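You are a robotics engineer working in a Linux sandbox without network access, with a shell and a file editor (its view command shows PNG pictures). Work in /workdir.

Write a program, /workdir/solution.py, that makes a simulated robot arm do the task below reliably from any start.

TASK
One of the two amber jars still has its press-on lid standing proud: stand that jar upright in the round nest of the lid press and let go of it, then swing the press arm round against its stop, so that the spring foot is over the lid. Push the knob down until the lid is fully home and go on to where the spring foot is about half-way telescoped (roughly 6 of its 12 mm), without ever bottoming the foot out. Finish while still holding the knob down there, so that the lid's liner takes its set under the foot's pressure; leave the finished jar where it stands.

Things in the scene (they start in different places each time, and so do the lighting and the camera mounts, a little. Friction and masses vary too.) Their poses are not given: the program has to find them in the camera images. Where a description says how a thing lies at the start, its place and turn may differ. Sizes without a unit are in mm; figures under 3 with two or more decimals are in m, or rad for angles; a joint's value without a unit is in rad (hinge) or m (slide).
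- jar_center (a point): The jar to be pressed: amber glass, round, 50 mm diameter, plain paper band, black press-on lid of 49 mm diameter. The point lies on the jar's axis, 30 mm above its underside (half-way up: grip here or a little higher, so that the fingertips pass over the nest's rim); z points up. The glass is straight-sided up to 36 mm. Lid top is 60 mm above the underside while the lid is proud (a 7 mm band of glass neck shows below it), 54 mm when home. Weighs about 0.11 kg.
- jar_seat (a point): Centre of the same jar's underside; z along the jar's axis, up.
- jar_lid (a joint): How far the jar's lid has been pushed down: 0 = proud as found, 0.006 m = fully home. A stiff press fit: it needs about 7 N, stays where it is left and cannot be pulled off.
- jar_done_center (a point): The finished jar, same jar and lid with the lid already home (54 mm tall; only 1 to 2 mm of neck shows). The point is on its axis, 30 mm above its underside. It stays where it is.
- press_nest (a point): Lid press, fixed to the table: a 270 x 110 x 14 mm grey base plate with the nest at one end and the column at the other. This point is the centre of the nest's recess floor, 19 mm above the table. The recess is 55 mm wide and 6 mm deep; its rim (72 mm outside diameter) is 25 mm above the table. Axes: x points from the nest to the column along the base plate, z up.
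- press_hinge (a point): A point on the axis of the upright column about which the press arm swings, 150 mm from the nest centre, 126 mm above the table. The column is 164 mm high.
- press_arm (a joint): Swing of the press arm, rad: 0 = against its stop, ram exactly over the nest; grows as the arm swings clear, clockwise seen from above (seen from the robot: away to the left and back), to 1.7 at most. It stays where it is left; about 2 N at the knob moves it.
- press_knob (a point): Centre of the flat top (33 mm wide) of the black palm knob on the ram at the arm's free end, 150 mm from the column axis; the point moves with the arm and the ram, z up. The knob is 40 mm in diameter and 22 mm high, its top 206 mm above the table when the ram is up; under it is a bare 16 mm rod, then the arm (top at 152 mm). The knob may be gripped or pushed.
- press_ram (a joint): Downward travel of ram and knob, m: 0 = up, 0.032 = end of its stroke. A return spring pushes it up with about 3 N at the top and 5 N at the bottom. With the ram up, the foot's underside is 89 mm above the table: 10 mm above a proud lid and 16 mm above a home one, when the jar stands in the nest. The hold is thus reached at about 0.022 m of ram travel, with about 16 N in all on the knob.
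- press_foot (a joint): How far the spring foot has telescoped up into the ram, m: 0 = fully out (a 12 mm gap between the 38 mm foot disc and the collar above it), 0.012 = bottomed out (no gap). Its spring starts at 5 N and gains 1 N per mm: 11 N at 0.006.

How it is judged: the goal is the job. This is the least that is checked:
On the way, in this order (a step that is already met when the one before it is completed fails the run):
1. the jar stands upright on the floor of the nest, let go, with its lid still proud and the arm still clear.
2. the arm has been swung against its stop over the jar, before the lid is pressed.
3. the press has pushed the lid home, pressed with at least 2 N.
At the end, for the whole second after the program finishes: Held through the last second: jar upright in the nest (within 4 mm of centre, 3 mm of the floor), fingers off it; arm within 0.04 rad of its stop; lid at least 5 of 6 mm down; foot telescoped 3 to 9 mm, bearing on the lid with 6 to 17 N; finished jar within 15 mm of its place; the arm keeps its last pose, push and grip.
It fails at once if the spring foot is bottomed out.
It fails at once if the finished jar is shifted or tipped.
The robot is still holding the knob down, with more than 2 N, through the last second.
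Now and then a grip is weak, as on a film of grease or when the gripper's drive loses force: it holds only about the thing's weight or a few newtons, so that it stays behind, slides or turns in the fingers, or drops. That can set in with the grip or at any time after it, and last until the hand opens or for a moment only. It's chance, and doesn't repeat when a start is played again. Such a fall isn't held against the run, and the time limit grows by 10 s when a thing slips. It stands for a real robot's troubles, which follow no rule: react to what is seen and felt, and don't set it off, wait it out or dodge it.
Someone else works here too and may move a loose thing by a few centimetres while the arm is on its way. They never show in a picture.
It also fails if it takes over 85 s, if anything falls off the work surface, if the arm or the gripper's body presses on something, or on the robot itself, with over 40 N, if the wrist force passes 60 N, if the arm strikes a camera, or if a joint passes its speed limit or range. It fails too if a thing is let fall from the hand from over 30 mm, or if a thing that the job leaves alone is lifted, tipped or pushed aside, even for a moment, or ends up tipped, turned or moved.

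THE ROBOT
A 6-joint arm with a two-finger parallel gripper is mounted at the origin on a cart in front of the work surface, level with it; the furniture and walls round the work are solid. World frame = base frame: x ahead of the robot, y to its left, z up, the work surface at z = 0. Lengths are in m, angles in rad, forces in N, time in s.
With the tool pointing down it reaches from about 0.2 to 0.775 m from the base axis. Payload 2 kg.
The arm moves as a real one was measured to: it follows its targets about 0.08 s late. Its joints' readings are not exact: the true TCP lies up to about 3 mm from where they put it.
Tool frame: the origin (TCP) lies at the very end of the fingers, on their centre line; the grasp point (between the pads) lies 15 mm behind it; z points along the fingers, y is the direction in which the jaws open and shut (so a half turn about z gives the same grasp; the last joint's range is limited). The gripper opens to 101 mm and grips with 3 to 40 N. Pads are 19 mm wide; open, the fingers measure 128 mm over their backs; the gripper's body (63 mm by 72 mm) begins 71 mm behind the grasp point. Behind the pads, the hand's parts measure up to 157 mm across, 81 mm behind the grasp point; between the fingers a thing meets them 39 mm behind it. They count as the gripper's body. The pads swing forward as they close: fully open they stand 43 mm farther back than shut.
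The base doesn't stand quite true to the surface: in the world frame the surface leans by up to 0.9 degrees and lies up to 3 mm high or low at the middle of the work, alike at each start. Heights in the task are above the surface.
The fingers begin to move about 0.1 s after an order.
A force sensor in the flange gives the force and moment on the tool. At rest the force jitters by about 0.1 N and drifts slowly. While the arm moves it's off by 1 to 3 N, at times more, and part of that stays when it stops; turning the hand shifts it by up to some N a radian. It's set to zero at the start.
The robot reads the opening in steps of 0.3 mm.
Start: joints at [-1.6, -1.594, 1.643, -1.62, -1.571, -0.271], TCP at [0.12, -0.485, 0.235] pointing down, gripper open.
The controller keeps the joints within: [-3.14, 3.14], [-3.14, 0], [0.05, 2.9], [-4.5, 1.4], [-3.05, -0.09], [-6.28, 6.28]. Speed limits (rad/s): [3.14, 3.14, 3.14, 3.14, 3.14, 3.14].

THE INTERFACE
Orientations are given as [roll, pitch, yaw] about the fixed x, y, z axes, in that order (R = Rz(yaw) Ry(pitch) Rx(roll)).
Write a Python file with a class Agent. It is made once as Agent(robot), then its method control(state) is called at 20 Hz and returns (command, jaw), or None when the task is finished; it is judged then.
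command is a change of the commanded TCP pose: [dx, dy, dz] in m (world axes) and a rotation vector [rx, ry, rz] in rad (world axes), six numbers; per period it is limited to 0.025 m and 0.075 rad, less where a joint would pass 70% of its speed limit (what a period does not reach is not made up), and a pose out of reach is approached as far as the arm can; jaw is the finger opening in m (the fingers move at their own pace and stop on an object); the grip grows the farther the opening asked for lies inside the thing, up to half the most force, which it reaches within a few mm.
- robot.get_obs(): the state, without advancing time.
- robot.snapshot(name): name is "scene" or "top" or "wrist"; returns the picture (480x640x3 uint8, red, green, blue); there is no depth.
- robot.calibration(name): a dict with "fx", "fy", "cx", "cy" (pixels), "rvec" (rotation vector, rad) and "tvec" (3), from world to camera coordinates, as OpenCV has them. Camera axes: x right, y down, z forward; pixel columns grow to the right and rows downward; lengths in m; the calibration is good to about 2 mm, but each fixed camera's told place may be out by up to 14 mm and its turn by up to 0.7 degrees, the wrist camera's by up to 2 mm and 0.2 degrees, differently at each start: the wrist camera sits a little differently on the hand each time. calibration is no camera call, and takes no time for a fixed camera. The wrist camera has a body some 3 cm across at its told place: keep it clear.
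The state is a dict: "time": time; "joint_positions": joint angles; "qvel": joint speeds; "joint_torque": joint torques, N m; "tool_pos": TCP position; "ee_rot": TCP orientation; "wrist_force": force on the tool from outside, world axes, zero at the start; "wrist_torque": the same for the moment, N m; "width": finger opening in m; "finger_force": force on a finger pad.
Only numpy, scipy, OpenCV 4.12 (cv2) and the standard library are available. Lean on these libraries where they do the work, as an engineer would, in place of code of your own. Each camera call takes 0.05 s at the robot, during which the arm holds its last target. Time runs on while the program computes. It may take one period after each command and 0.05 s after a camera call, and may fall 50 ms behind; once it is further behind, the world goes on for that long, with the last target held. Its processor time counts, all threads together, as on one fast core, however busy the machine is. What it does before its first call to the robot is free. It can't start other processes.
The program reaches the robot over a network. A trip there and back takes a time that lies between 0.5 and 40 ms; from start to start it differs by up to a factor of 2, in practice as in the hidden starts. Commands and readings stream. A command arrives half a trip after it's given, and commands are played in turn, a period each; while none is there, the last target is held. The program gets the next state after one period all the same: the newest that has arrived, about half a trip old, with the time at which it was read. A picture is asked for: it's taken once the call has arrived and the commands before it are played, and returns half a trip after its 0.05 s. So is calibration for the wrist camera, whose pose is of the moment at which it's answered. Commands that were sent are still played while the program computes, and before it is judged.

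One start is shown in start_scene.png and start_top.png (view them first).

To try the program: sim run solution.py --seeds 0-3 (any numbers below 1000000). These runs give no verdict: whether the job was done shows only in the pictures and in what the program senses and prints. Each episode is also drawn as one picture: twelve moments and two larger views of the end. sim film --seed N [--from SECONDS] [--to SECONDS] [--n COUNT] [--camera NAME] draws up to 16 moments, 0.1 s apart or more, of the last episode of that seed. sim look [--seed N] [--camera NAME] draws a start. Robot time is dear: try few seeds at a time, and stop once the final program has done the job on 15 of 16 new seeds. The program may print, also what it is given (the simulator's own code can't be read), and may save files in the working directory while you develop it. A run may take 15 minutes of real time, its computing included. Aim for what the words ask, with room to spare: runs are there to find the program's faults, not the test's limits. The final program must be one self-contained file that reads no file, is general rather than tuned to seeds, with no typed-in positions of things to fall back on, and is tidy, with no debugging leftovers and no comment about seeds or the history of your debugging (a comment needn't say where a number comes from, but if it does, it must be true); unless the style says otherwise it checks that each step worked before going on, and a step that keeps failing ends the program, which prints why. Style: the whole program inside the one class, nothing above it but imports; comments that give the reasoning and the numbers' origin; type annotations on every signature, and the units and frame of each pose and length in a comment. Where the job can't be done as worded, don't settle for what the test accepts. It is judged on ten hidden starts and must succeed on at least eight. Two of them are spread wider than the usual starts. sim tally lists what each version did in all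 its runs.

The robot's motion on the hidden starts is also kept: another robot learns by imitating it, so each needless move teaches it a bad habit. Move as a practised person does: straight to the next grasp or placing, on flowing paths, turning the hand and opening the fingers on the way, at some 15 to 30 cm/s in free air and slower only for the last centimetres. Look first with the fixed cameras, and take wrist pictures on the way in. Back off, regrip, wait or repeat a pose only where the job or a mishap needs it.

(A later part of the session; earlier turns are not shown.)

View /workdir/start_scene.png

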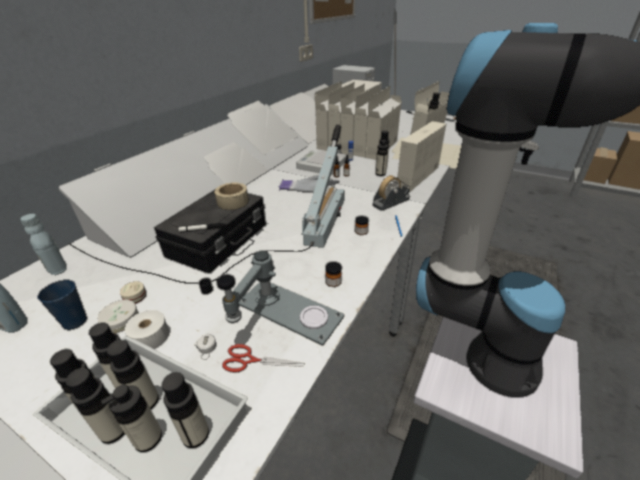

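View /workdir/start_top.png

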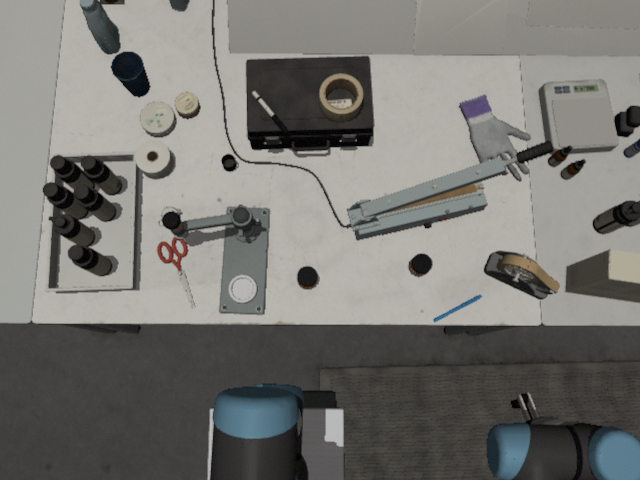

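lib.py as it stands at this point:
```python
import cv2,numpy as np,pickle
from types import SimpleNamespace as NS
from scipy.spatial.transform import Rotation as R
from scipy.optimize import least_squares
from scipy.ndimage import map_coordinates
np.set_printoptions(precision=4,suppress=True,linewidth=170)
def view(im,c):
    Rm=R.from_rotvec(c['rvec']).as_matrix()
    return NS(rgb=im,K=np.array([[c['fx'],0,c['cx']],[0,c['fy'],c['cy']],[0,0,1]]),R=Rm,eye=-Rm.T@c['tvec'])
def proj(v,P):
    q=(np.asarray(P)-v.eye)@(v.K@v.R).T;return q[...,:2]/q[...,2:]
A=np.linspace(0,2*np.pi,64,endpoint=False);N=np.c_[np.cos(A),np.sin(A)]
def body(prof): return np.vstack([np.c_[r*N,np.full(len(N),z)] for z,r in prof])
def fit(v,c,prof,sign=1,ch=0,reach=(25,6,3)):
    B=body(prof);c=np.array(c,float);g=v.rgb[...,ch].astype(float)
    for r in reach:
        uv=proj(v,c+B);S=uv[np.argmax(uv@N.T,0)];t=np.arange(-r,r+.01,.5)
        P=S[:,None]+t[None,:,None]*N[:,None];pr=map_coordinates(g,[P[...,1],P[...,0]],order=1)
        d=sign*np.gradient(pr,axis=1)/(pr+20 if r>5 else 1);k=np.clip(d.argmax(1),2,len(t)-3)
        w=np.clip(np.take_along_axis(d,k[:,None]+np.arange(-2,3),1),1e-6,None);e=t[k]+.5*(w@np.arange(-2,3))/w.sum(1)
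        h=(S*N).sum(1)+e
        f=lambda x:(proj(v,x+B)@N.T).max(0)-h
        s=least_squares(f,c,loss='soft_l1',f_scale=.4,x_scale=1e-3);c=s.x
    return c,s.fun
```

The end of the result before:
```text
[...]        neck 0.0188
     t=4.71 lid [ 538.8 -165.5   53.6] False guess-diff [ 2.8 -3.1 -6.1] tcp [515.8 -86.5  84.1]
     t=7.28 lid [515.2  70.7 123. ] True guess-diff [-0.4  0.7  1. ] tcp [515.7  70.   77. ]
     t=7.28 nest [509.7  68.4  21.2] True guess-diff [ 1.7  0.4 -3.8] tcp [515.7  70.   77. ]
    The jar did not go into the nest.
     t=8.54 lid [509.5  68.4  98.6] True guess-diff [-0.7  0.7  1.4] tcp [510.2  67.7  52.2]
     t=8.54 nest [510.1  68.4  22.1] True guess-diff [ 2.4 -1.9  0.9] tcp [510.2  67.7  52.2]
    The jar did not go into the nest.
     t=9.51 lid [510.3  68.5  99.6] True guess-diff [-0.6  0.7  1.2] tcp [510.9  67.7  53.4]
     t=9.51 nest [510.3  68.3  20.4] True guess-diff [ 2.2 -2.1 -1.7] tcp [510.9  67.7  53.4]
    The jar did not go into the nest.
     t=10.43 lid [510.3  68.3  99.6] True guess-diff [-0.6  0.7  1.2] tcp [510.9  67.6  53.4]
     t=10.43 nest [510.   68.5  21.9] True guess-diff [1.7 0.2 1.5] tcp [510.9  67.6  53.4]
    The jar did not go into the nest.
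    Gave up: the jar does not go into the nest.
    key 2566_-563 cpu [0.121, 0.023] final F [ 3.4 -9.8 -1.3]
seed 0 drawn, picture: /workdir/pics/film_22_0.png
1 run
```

```bash
cd /workdir; cat > show.py <<'E'
import sys
from lib import *
d=pickle.load(open(f'data/r{sys.argv[1]}.pkl','rb'))
ims=[]
for v in d['V']:
    im=(255*(v.rgb[...,::-1]/255.)**.7).astype(np.uint8).copy()
    for nm,g,sh,(c,ok) in v.fits:
        uv=proj(v,c+body(sh));S=uv[np.argmax(uv@N.T,0)]
        for p in S[::2]: cv2.circle(im,tuple(np.round(p).astype(int)),1,(0,255,0) if ok else (0,0,255),-1)
    cv2.putText(im,f"{v.a['time']:.2f}",(5,20),0,.7,(0,0,255),2);ims.append(im)
ims=ims[:9]
while len(ims)%3: ims.append(ims[0]*0)
cv2.imwrite('m.png',np.vstack([np.hstack(ims[i:i+3]) for i in range(0,len(ims),3)]))
if len(sys.argv)>2:
    for st,p,y,j,ph,c in d['L']:
        if float(sys.argv[2])<st['time']<float(sys.argv[3]): print(f"{st['time']:.2f}",(st['tool_pos']*1000).round(1),(p*1000).round(1),f"{y:.2f}",st['wrist_force'].round(1),f"{st['width']*1000:.1f} {st['finger_force']:.1f}",ph)
E
python3 show.py 2566_-563 4.6 9.5
```

View /workdir/m.png

```text
4.64 [515.8 -86.5  84.8] [516.1 -86.3  76.5] -3.36 [ 4.1 -9.4 -0.9] 74.1 0.0 _pick/_glide
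4.76 [515.8 -86.3  79.9] [516.4 -85.6  71.5] -3.36 [ 3.5 -9.6 -0.1] 74.1 0.0 _pick/_glide
4.81 [516.1 -86.3  78.5] [516.6 -85.2  65.5] -3.36 [ 3.1 -9.9  1. ] 74.1 0.0 _pick/_glide
4.86 [516.4 -86.1  75.2] [516.6 -85.2  59.5] -3.36 [  3.6 -10.    0.6] 74.1 0.0 _pick/_glide
4.91 [516.7 -85.7  70.3] [516.6 -85.2  53.5] -3.36 [ 4.2 -9.5  0.6] 74.1 0.0 _pick/_glide
4.96 [516.7 -85.4  64.6] [516.6 -85.2  47.5] -3.36 [ 3.4 -9.3  0.4] 74.1 0.0 _pick/_glide
5.01 [516.7 -85.3  58.6] [516.6 -85.2  41.5] -3.36 [ 4.1 -9.7  0.1] 74.1 0.0 _pick/_glide
5.06 [516.7 -85.2  52.6] [516.6 -85.2  35.5] -3.36 [  3.8 -10.   -0.4] 74.1 0.0 _pick/_glide
5.11 [516.7 -85.2  46.6] [516.6 -85.2  29.5] -3.36 [ 2.5 -9.5 -0.4] 74.1 0.0 _pick/_glide
5.16 [516.7 -85.2  40.5] [516.6 -85.2  23.5] -3.36 [  2.2 -10.   -0.8] 74.1 0.0 _pick/_glide
5.21 [516.6 -85.2  34.5] [516.6 -85.2  19.3] -3.36 [  3.6 -10.1  -0.2] 74.1 0.0 _pick/_glide
5.26 [516.6 -85.2  28.6] [516.6 -85.2  16.7] -3.36 [  3.8 -10.2   0.4] 74.1 0.0 _pick/_glide
5.31 [516.5 -85.2  23.2] [516.6 -85.2  15.9] -3.36 [ 4.2 -9.8 -1.5] 74.1 0.0 _pick/_glide
5.36 [516.4 -85.1  19.2] [516.6 -85.2  14.9] -3.36 [ 3.5 -9.2  0.1] 74.1 0.0 _pick/_glide
5.41 [516.4 -85.1  17. ] [516.6 -85.2  14.9] -3.36 [ 3.4 -9.  -0.5] 74.1 0.0 _pick/_wait
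5.46 [516.5 -85.2  15.7] [516.6 -85.2  14.9] -3.36 [ 3.3 -9.9  0.1] 74.1 0.0 _pick/_wait
5.51 [516.5 -85.1  15. ] [516.6 -85.2  14.9] -3.36 [ 3.5 -9.6 -0. ] 74.1 0.0 _pick/_wait
5.56 [516.5 -85.2  14.9] [516.6 -85.2  14.9] -3.36 [ 3.8 -9.5 -0.2] 71.0 0.0 _pick/_wait
5.61 [516.6 -85.2  14.9] [516.6 -85.2  14.9] -3.36 [ 3.8 -9.4 -0.1] 64.8 0.0 _pick/_wait
5.66 [516.6 -85.2  14.9] [516.6 -85.2  14.9] -3.36 [ 3.9 -9.5 -0.3] 58.5 0.0 _pick/_wait
5.71 [516.6 -85.2  14.9] [516.6 -85.2  14.9] -3.36 [ 3.7 -9.6 -0.1] 52.0 0.0 _pick/_wait
5.76 [516.9 -85.3  15.2] [516.6 -85.2  16.7] -3.36 [ 3.2 -9.1  4. ] 48.8 19.1 _place/_glide
5.81 [516.8 -85.3  15.2] [516.6 -85.2  20.2] -3.36 [ 3.9 -9.   2.6] 48.8 19.1 _place/_glide
5.86 [516.5 -85.2  15.6] [516.6 -85.2  25.4] -3.36 [ 3.8 -9.2 -2.2] 48.8 20.3 _place/_glide
5.91 [516.3 -85.1  17.5] [516.6 -85.2  32.4] -3.36 [ 3.8 -9.6 -2.3] 48.8 20.3 _place/_glide
5.96 [516.3 -85.1  21.2] [516.6 -85.2  41.2] -3.36 [ 4.  -9.4 -2.5] 48.8 20.3 _place/_glide
6.01 [516.3 -85.1  26.7] [516.6 -85.2  51.7] -3.36 [ 3.7 -8.6 -2.6] 48.8 20.3 _place/_glide
6.06 [516.3 -85.1  34. ] [516.6 -85.2  63.9] -3.36 [ 4.2 -9.1 -2.9] 48.8 20.3 _place/_glide
6.11 [516.3 -85.1  43. ] [516.6 -85.2  76. ] -3.36 [ 3.7 -9.2 -2.4] 48.8 20.3 _place/_glide
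6.16 [516.4 -85.1  53.7] [516.6 -84.4  86.1] -3.36 [ 2.7 -9.2 -2.3] 48.8 20.3 _place/_glide
6.21 [516.5 -85.1  65.6] [516.6 -81.6  94.2] -3.36 [  2.7 -10.3  -1.4] 48.8 20.3 _place/_glide
6.26 [516.7 -84.9  77. ] [516.6 -76.8 100.7] -3.36 [  2.5 -10.7  -0.9] 48.8 20.3 _place/_glide
6.31 [516.8 -83.6  86.9] [516.6 -69.8 105.5] -3.36 [  2.5 -11.   -1. ] 48.8 20.3 _place/_glide
6.36 [516.8 -80.4  94.8] [516.5 -60.  108.8] -3.36 [  3.5 -11.1  -0.9] 48.8 20.3 _place/_glide
6.41 [516.8 -75.2 101.1] [516.5 -48.  110. ] -3.36 [  3.2 -11.   -1.1] 48.8 20.3 _place/_glide
6.46 [516.8 -67.6 105.7] [516.4 -34.2 110. ] -3.36 [  3.2 -11.2  -1.2] 48.8 20.3 _place/_glide
6.51 [516.8 -57.6 108.5] [516.4 -20.2 110. ] -3.36 [  1.8 -11.4  -1.2] 48.8 20.3 _place/_glide
6.56 [516.7 -45.4 109.7] [516.3  -6.2 110. ] -3.36 [  1.8 -11.9  -1.5] 48.8 20.3 _place/_glide
6.61 [516.6 -31.9 109.9] [516.2   7.8 110. ] -3.36 [  3.  -10.   -1.8] 48.8 20.3 _place/_glide
6.66 [516.5 -18.  110. ] [516.2  21.8 110. ] -3.36 [ 5.1 -9.4 -1.5] 48.8 20.3 _place/_glide
6.71 [516.4  -4.  109.9] [516.1  34.8 109.9] -3.36 [ 4.7 -9.7 -0.6] 48.8 20.3 _place/_glide
6.76 [516.3  10.1 109.9] [516.1  45.8 108.4] -3.36 [ 3.1 -9.8 -1.2] 48.8 20.3 _place/_glide
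6.81 [516.3  23.7 109.9] [516.1  54.7 105.1] -3.36 [  3.9 -10.   -1.5] 48.8 20.3 _place/_glide
6.86 [516.3  36.1 109.3] [516.   61.4 100.2] -3.36 [ 3.9 -8.9  0.3] 48.8 20.3 _place/_glide
6.91 [516.3  46.7 107.4] [516.   66.2  93.4] -3.36 [ 2.7 -8.   0. ] 48.8 20.3 _place/_glide
6.96 [516.2  55.3 103.9] [516.   68.7  86.6] -3.36 [ 2.9 -9.  -0.2] 48.8 20.3 _place/_glide
7.01 [516.2  61.7  98.7] [516.   69.7  81.2] -3.36 [ 3.5 -8.9 -0.3] 48.8 20.3 _place/_glide
7.06 [516.1  66.1  92.3] [516.   69.9  77.4] -3.36 [ 3.2 -8.4 -0.7] 48.8 20.3 _place/_glide
7.11 [515.9  68.5  86. ] [516.   70.   75.3] -3.36 [ 3.2 -8.1 -1.4] 48.8 20.3 _place/_glide
7.16 [515.7  69.6  80.9] [516.  70.  75.] -3.36 [ 4.  -8.4 -0.8] 48.8 20.3 _place/_glide
7.21 [515.7  70.   77.4] [515.5  69.8  73. ] -3.36 [ 3.4 -8.9 -2. ] 48.8 20.3 _place/_glide
7.33 [515.8  70.1  74.8] [514.7  69.5  69.3] -3.36 [ 4.  -9.5 -1.1] 48.8 20.3 _place/_glide
7.38 [515.8  69.9  74.1] [513.7  69.1  64.4] -3.36 [ 4.3 -9.4 -0.4] 48.8 20.3 _place/_glide
7.42 [515.4  69.7  71.9] [512.8  68.7  59.5] -3.36 [ 3.4 -9.  -0.6] 48.8 20.3 _place/_glide
7.47 [514.6  69.4  68.1] [511.9  68.4  54.6] -3.36 [ 3.8 -8.9 -0.7] 48.8 20.3 _place/_glide
7.53 [513.6  69.   63.5] [511.1  68.1  49.6] -3.36 [ 3.9 -8.9 -1. ] 48.8 20.3 _place/_glide
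7.58 [512.6  68.7  58.6] [510.5  67.8  44.7] -3.36 [ 4.  -9.  -1.9] 48.8 20.3 _place/_glide
7.62 [511.7  68.3  53.6] [510.2  67.7  41.1] -3.36 [ 3.3 -9.1 -2.1] 48.8 20.3 _place/_glide
7.67 [511.   68.   48.7] [510.2  67.7  39.3] -3.36 [ 2.8 -9.2 -1.5] 48.8 20.3 _place/_glide
7.72 [510.4  67.9  44.3] [510.1  67.7  38.3] -3.36 [ 3.1 -8.9 -2.4] 48.8 20.3 _place/_glide
7.78 [510.   67.8  41.1] [510.1  67.7  38.3] -3.36 [ 3.6 -8.8 -1.9] 48.8 20.3 _place/_glide
7.83 [510.   67.7  39.2] [510.1  67.7  37.5] -3.36 [ 3.7 -9.3 -1.7] 48.8 20.3 _place/_feel/_glide
7.88 [509.9  67.7  38.3] [510.1  67.7  36.8] -3.36 [ 3.8 -9.  -1.2] 48.8 20.3 _place/_feel/_glide
7.92 [510.   67.7  37.8] [510.1  67.7  36. ] -3.36 [ 3.8 -9.1 -0.8] 48.8 20.3 _place/_feel/_glide
7.97 [510.   67.7  37.2] [510.1  67.7  35.3] -3.36 [ 3.3 -9.6 -1.1] 48.8 20.3 _place/_feel/_glide
8.03 [510.1  67.7  36.5] [510.1  67.7  34.5] -3.36 [ 3.6 -9.4 -1.1] 48.8 20.3 _place/_feel/_glide
8.07 [510.   67.7  35.8] [510.1  67.7  33.8] -3.36 [ 3.3 -8.6 -0.1] 48.8 20.4 _place/_feel/_glide
8.12 [509.9  67.7  35. ] [510.1  67.7  36.3] -3.36 [ 0.2 -8.4  2. ] 48.8 20.5 _place/_glide
8.18 [509.7  67.8  34.3] [510.1  67.7  40.5] -3.36 [-5.1 -7.9 15.2] 48.8 21.5 _place/_glide
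8.22 [509.7  67.8  34.9] [510.1  67.7  45.5] -3.36 [ 2.7 -9.2 -1.5] 48.8 20.3 _place/_glide
8.28 [509.7  67.7  37.3] [510.1  67.7  49.8] -3.36 [ 3.8 -9.2 -2.3] 48.8 20.3 _place/_glide
8.32 [509.8  67.7  41.3] [510.1  67.7  52.1] -3.36 [  3.5 -10.8  -1.4] 48.8 20.3 _place/_glide
8.38 [510.   67.7  45.9] [510.1  67.7  53.3] -3.36 [  3.1 -10.   -1.8] 48.8 20.3 _place/_glide
8.43 [510.2  67.7  49.6] [510.1  67.7  53.8] -3.36 [ 3.5 -9.6 -0.9] 48.8 20.3 _place/_glide
8.47 [510.3  67.7  51.9] [510.4  67.7  51.6] -3.36 [ 3.6 -9.6 -1.1] 48.8 20.3 _place/_glide
8.59 [510.2  67.7  53.6] [510.7  67.7  47.6] -3.36 [ 3.5 -9.2 -1.6] 48.8 20.3 _place/_glide
8.64 [510.4  67.7  52.9] [510.8  67.7  42.7] -3.36 [ 3.2 -9.7 -0.9] 48.8 20.3 _place/_glide
8.69 [510.6  67.7  50.4] [510.8  67.7  40.5] -3.36 [ 3.3 -9.4 -0.7] 48.8 20.3 _place/_glide
8.74 [510.8  67.7  46.6] [510.8  67.7  38.9] -3.36 [ 4.3 -9.3 -1. ] 48.8 20.3 _place/_glide
8.79 [510.6  67.7  42.8] [510.8  67.7  38.7] -3.36 [ 4.  -9.3 -1.9] 48.8 20.3 _place/_glide
8.84 [510.6  67.7  40.4] [510.8  67.7  37.9] -3.36 [ 3.4 -9.2 -1.8] 48.8 20.3 _place/_feel/_glide
8.89 [510.6  67.7  39. ] [510.8  67.7  37.2] -3.36 [ 3.2 -9.4 -1.5] 48.8 20.3 _place/_feel/_glide
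8.94 [510.6  67.7  38.3] [510.8  67.7  36.4] -3.36 [ 3.3 -9.6 -1.1] 48.8 20.3 _place/_feel/_glide
8.99 [510.7  67.7  37.7] [510.8  67.7  35.7] -3.36 [ 3.3 -9.7 -0.6] 48.8 20.3 _place/_feel/_glide
9.04 [510.7  67.7  36.9] [510.8  67.7  34.9] -3.36 [ 3.1 -9.7 -1. ] 48.8 20.3 _place/_feel/_glide
9.09 [510.7  67.7  36.2] [510.8  67.7  37.4] -3.36 [ 0.3 -9.4  3.6] 48.8 20.6 _place/_glide
9.14 [510.6  67.8  35.7] [510.8  67.7  41.7] -3.36 [-4.6 -8.4 11.5] 48.8 21.2 _place/_glide
9.19 [510.5  67.8  36.2] [510.8  67.7  46.7] -3.36 [  3.4 -10.   -0.6] 48.8 20.3 _place/_glide
9.24 [510.5  67.8  38.5] [510.8  67.7  51. ] -3.36 [ 3.4 -9.2 -2.6] 48.8 20.3 _place/_glide
9.29 [510.5  67.8  42.5] [510.8  67.7  53.2] -3.36 [ 4.3 -9.6 -2.8] 48.8 20.3 _place/_glide
9.34 [510.7  67.7  47.1] [510.8  67.7  54.5] -3.36 [ 4.3 -9.  -1.7] 48.8 20.3 _place/_glide
9.39 [510.9  67.7  50.8] [510.8  67.7  54.9] -3.36 [ 2.8 -9.3 -1. ] 48.8 20.3 _place/_glide
9.44 [510.9  67.7  53.1] [510.8  67.7  52.7] -3.36 [ 3.  -9.1 -0.8] 48.8 20.3 _place/_glide
```

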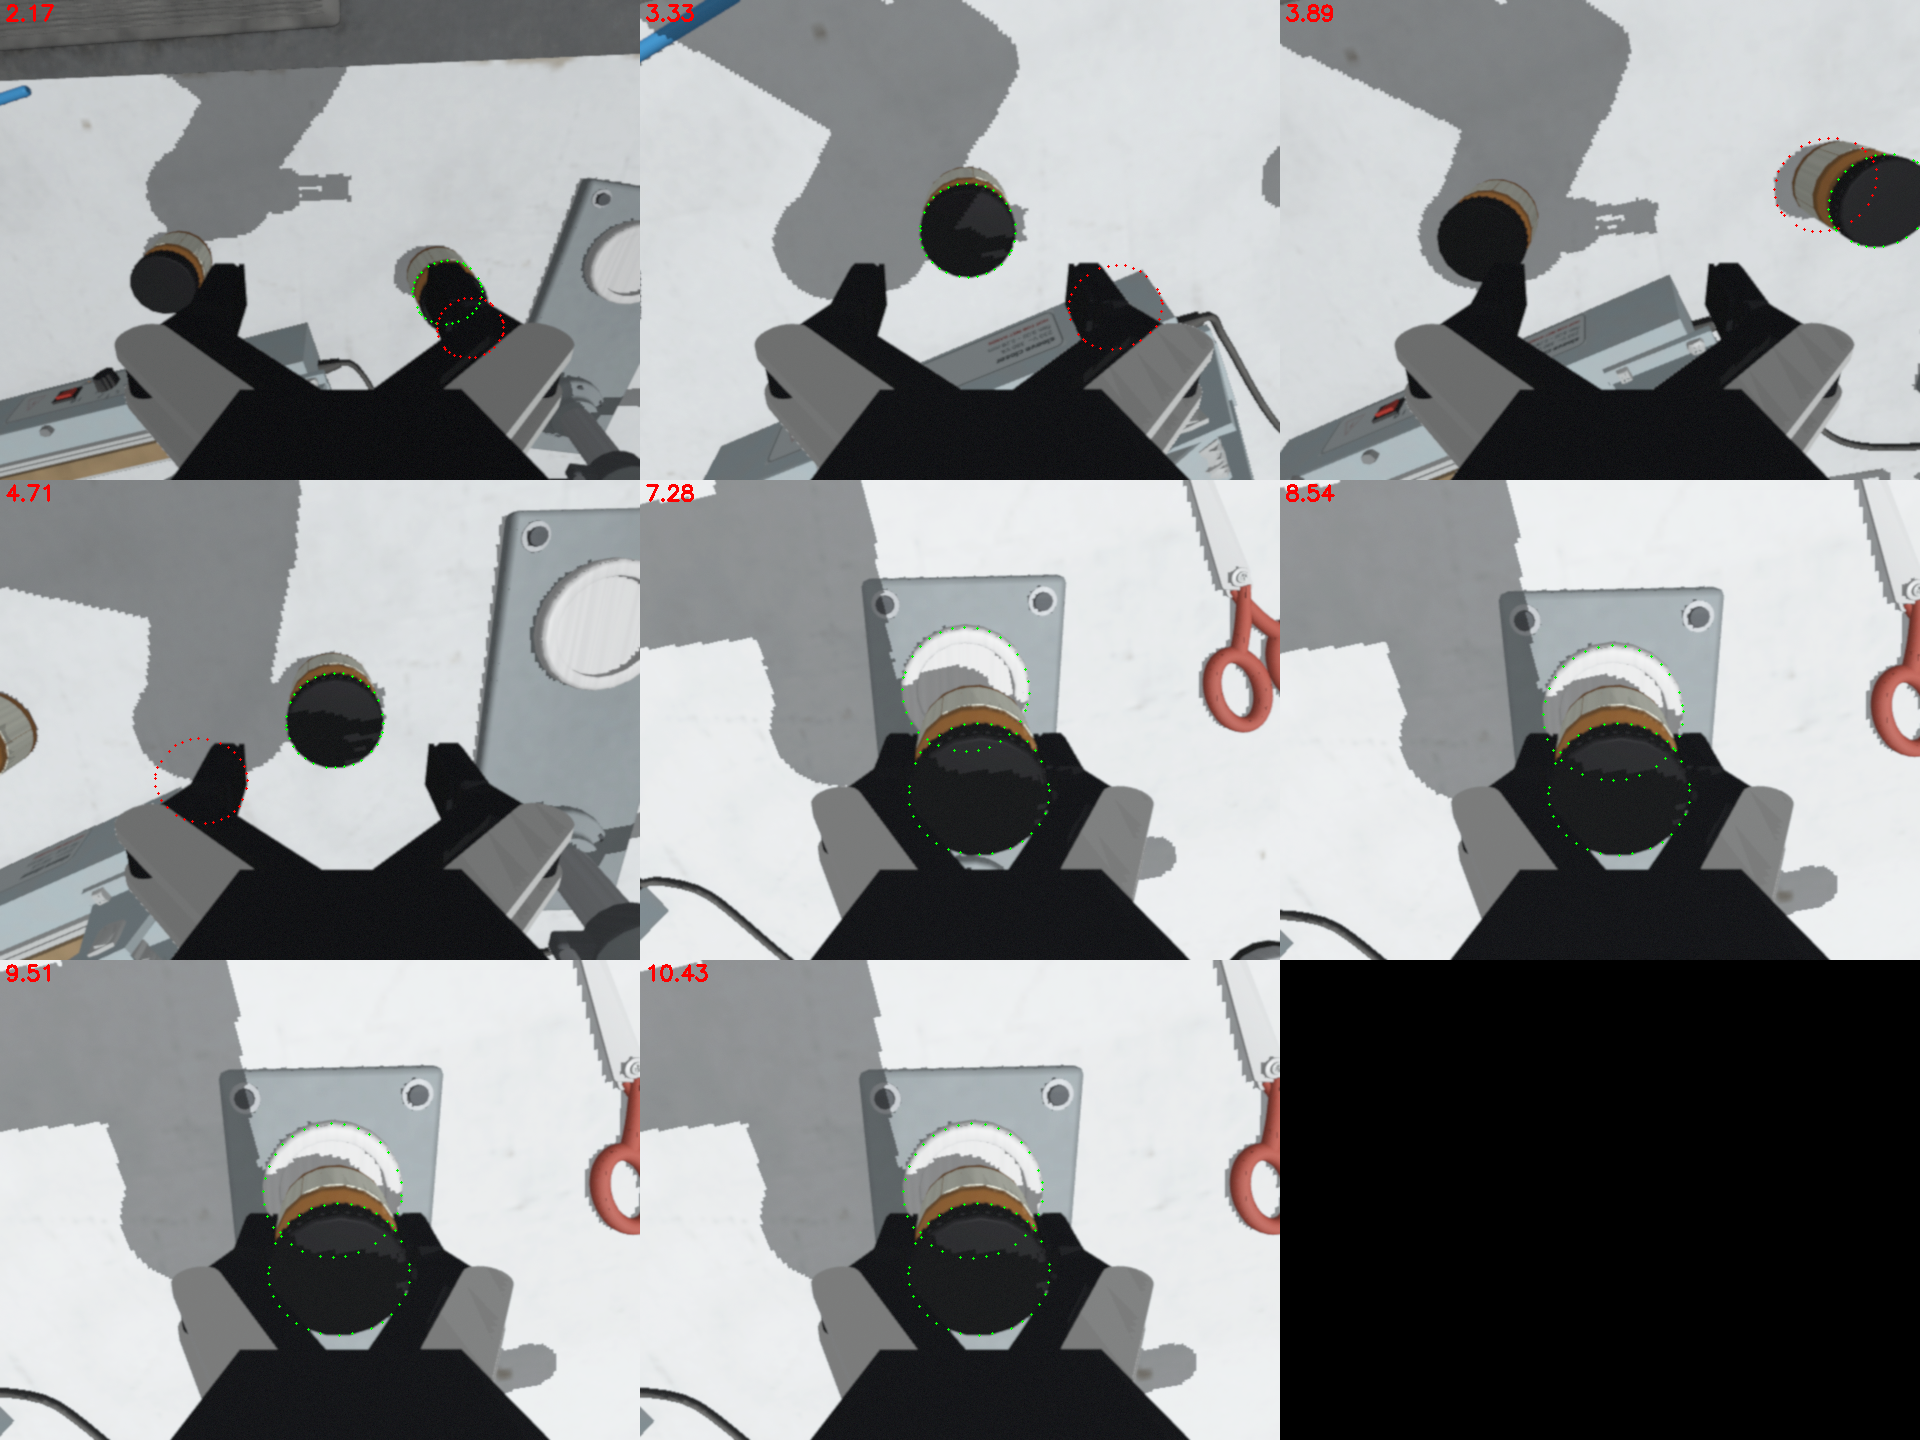

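```bash
cd /workdir; cat > m.py <<'E'
from lib import *
d=pickle.load(open('data/r2566_-563.pkl','rb'));V=d['V']
g=lambda im:(255*(im[...,::-1]/255.)**.9).astype(np.uint8)
a=cv2.resize(g(V[3].rgb[10:240,470:640]),None,fx=4.5,fy=4.5,interpolation=cv2.INTER_CUBIC)
b=cv2.resize(g(V[4].rgb[70:300,205:445]),None,fx=4.5,fy=4.5,interpolation=cv2.INTER_CUBIC)
cv2.imwrite('m.png',np.hstack([a,b]))
E
python3 m.py
```

View /workdir/m.png

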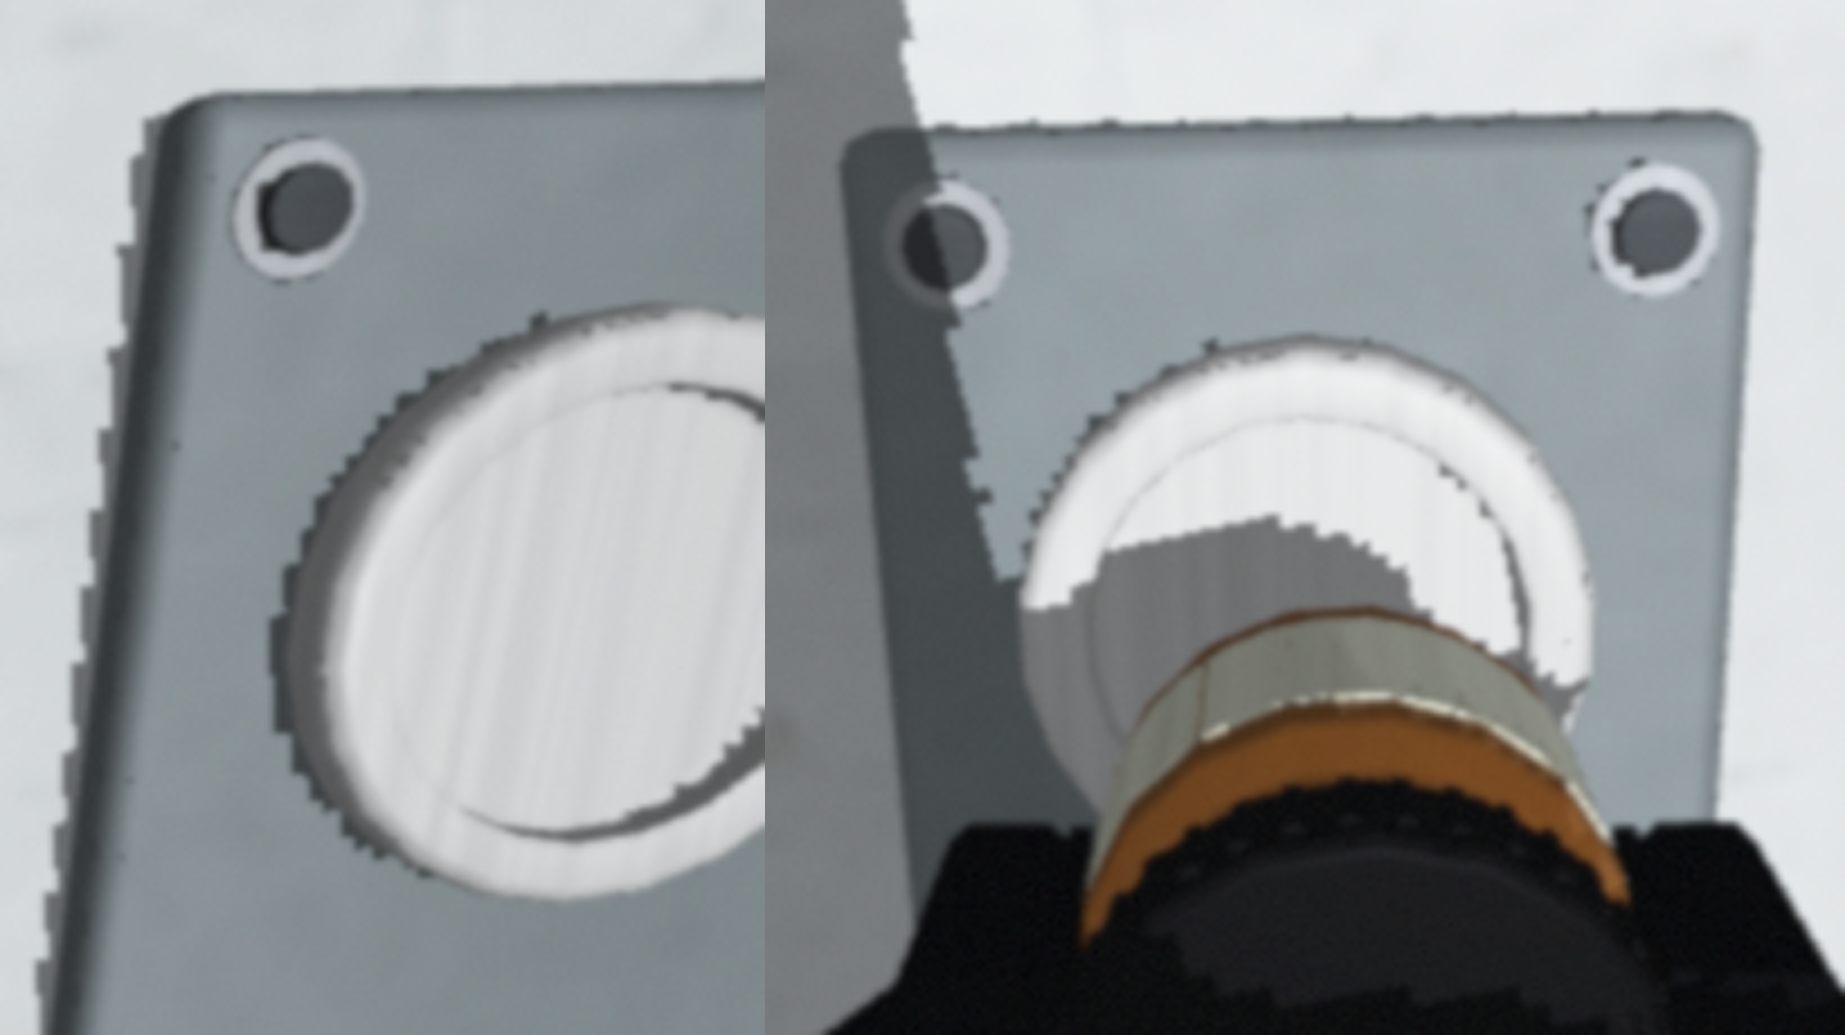

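```bash
cd /workdir; cat > m.py <<'E'
from lib import *
d=pickle.load(open('data/r2566_-563.pkl','rb'));V=d['V']
log,pics=pickle.load(open('data/p1.pkl','rb'));P={p['tag']:p for p in pics}
def fitxy(v,c,r,sign,reach=(5,3,3),mask=None):
    B=body([(0,r)]);c=np.array(c,float);g=v.rgb[...,0].astype(float)
    for rr in reach:
        uv=proj(v,c+B);S=uv[np.argmax(uv@N.T,0)];t=np.arange(-rr,rr+.01,.5)
        Q=S[:,None]+t[None,:,None]*N[:,None];pr=map_coordinates(g,[Q[...,1],Q[...,0]],order=1)
        dd=sign*np.gradient(pr,axis=1);k=np.clip(dd.argmax(1),2,len(t)-3)
        w=np.clip(np.take_along_axis(dd,k[:,None]+np.arange(-2,3),1),1e-6,None);e=t[k]+.5*(w@np.arange(-2,3))/w.sum(1)
        h=(S*N).sum(1)+e;u=(w.sum(1)>8)&(mask if mask is not None else True)
        f=lambda x:((proj(v,np.r_[x[:2],c[2]]+body([(0,x[2])]))@N.T).max(0)-h)[u]
        s=least_squares(f,[c[0],c[1],r],loss='cauchy',f_scale=.4,x_scale=1e-3);c[:2]=s.x[:2];r=s.x[2];B=body([(0,r)])
    return s.x*1000
yaw=-.21;ex=np.array([np.cos(yaw),np.sin(yaw),0]);ey=np.array([-ex[1],ex[0],0]);n=np.array([.5105,.0684,.0245])
for nm,v in [(i,V[i]) for i in (3,4,5,6)]+[(t,view(P[t]['im'],P[t]['c'])) for t in('nest','nest0')]:
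    m=None if nm in(3,'nest','nest0') else N[:,1]<.2
    print(nm,'rim',fitxy(v,n,.0353,-1,(8,4,3),m).round(2))
    for s in(1,-1):
        w=n-.046*ex+s*.043*ey;w[2]=.016;b=w+[0,0,.003]
        print('   ',s,fitxy(v,w,.0075,-1).round(2),fitxy(v,b,.005,1).round(2))
E
python3 m.py
```

```text
3 rim [507.03  69.65  35.03]
    1 [474.47 120.04   7.5 ] [474.47 120.04   5.  ]
    -1 [452.57  37.52   7.41] [455.96  35.9    4.99]
4 rim [507.23  68.77  35.33]
    1 [472.18 121.84   7.3 ] [469.25 119.06   4.49]
    -1 [452.56  36.5    7.47] [456.1   36.29   5.68]
5 rim [507.26  68.75  35.44]
    1 [472.16 121.42   7.21] [467.78 118.96   1.72]
    -1 [452.48  36.69   7.48] [452.31  37.09   4.98]
6 rim [507.14  68.92  35.37]
    1 [472.33 121.44   7.3 ] [467.78 118.69   2.14]
    -1 [452.45  36.79   7.46] [456.79  36.45   4.98]
nest rim [506.11  68.73  35.82]
    1 [472.09 119.46   3.52] [476.77 121.11   7.17]
    -1 [455.04  36.96  10.65] [454.95  36.98   6.  ]
nest0 rim [506.63  63.11  30.82]
    1 [475.08 117.5    9.04] [471.63 120.84   7.65]
    -1 [458.85  38.85  12.62] [455.49  37.15   5.48]
```

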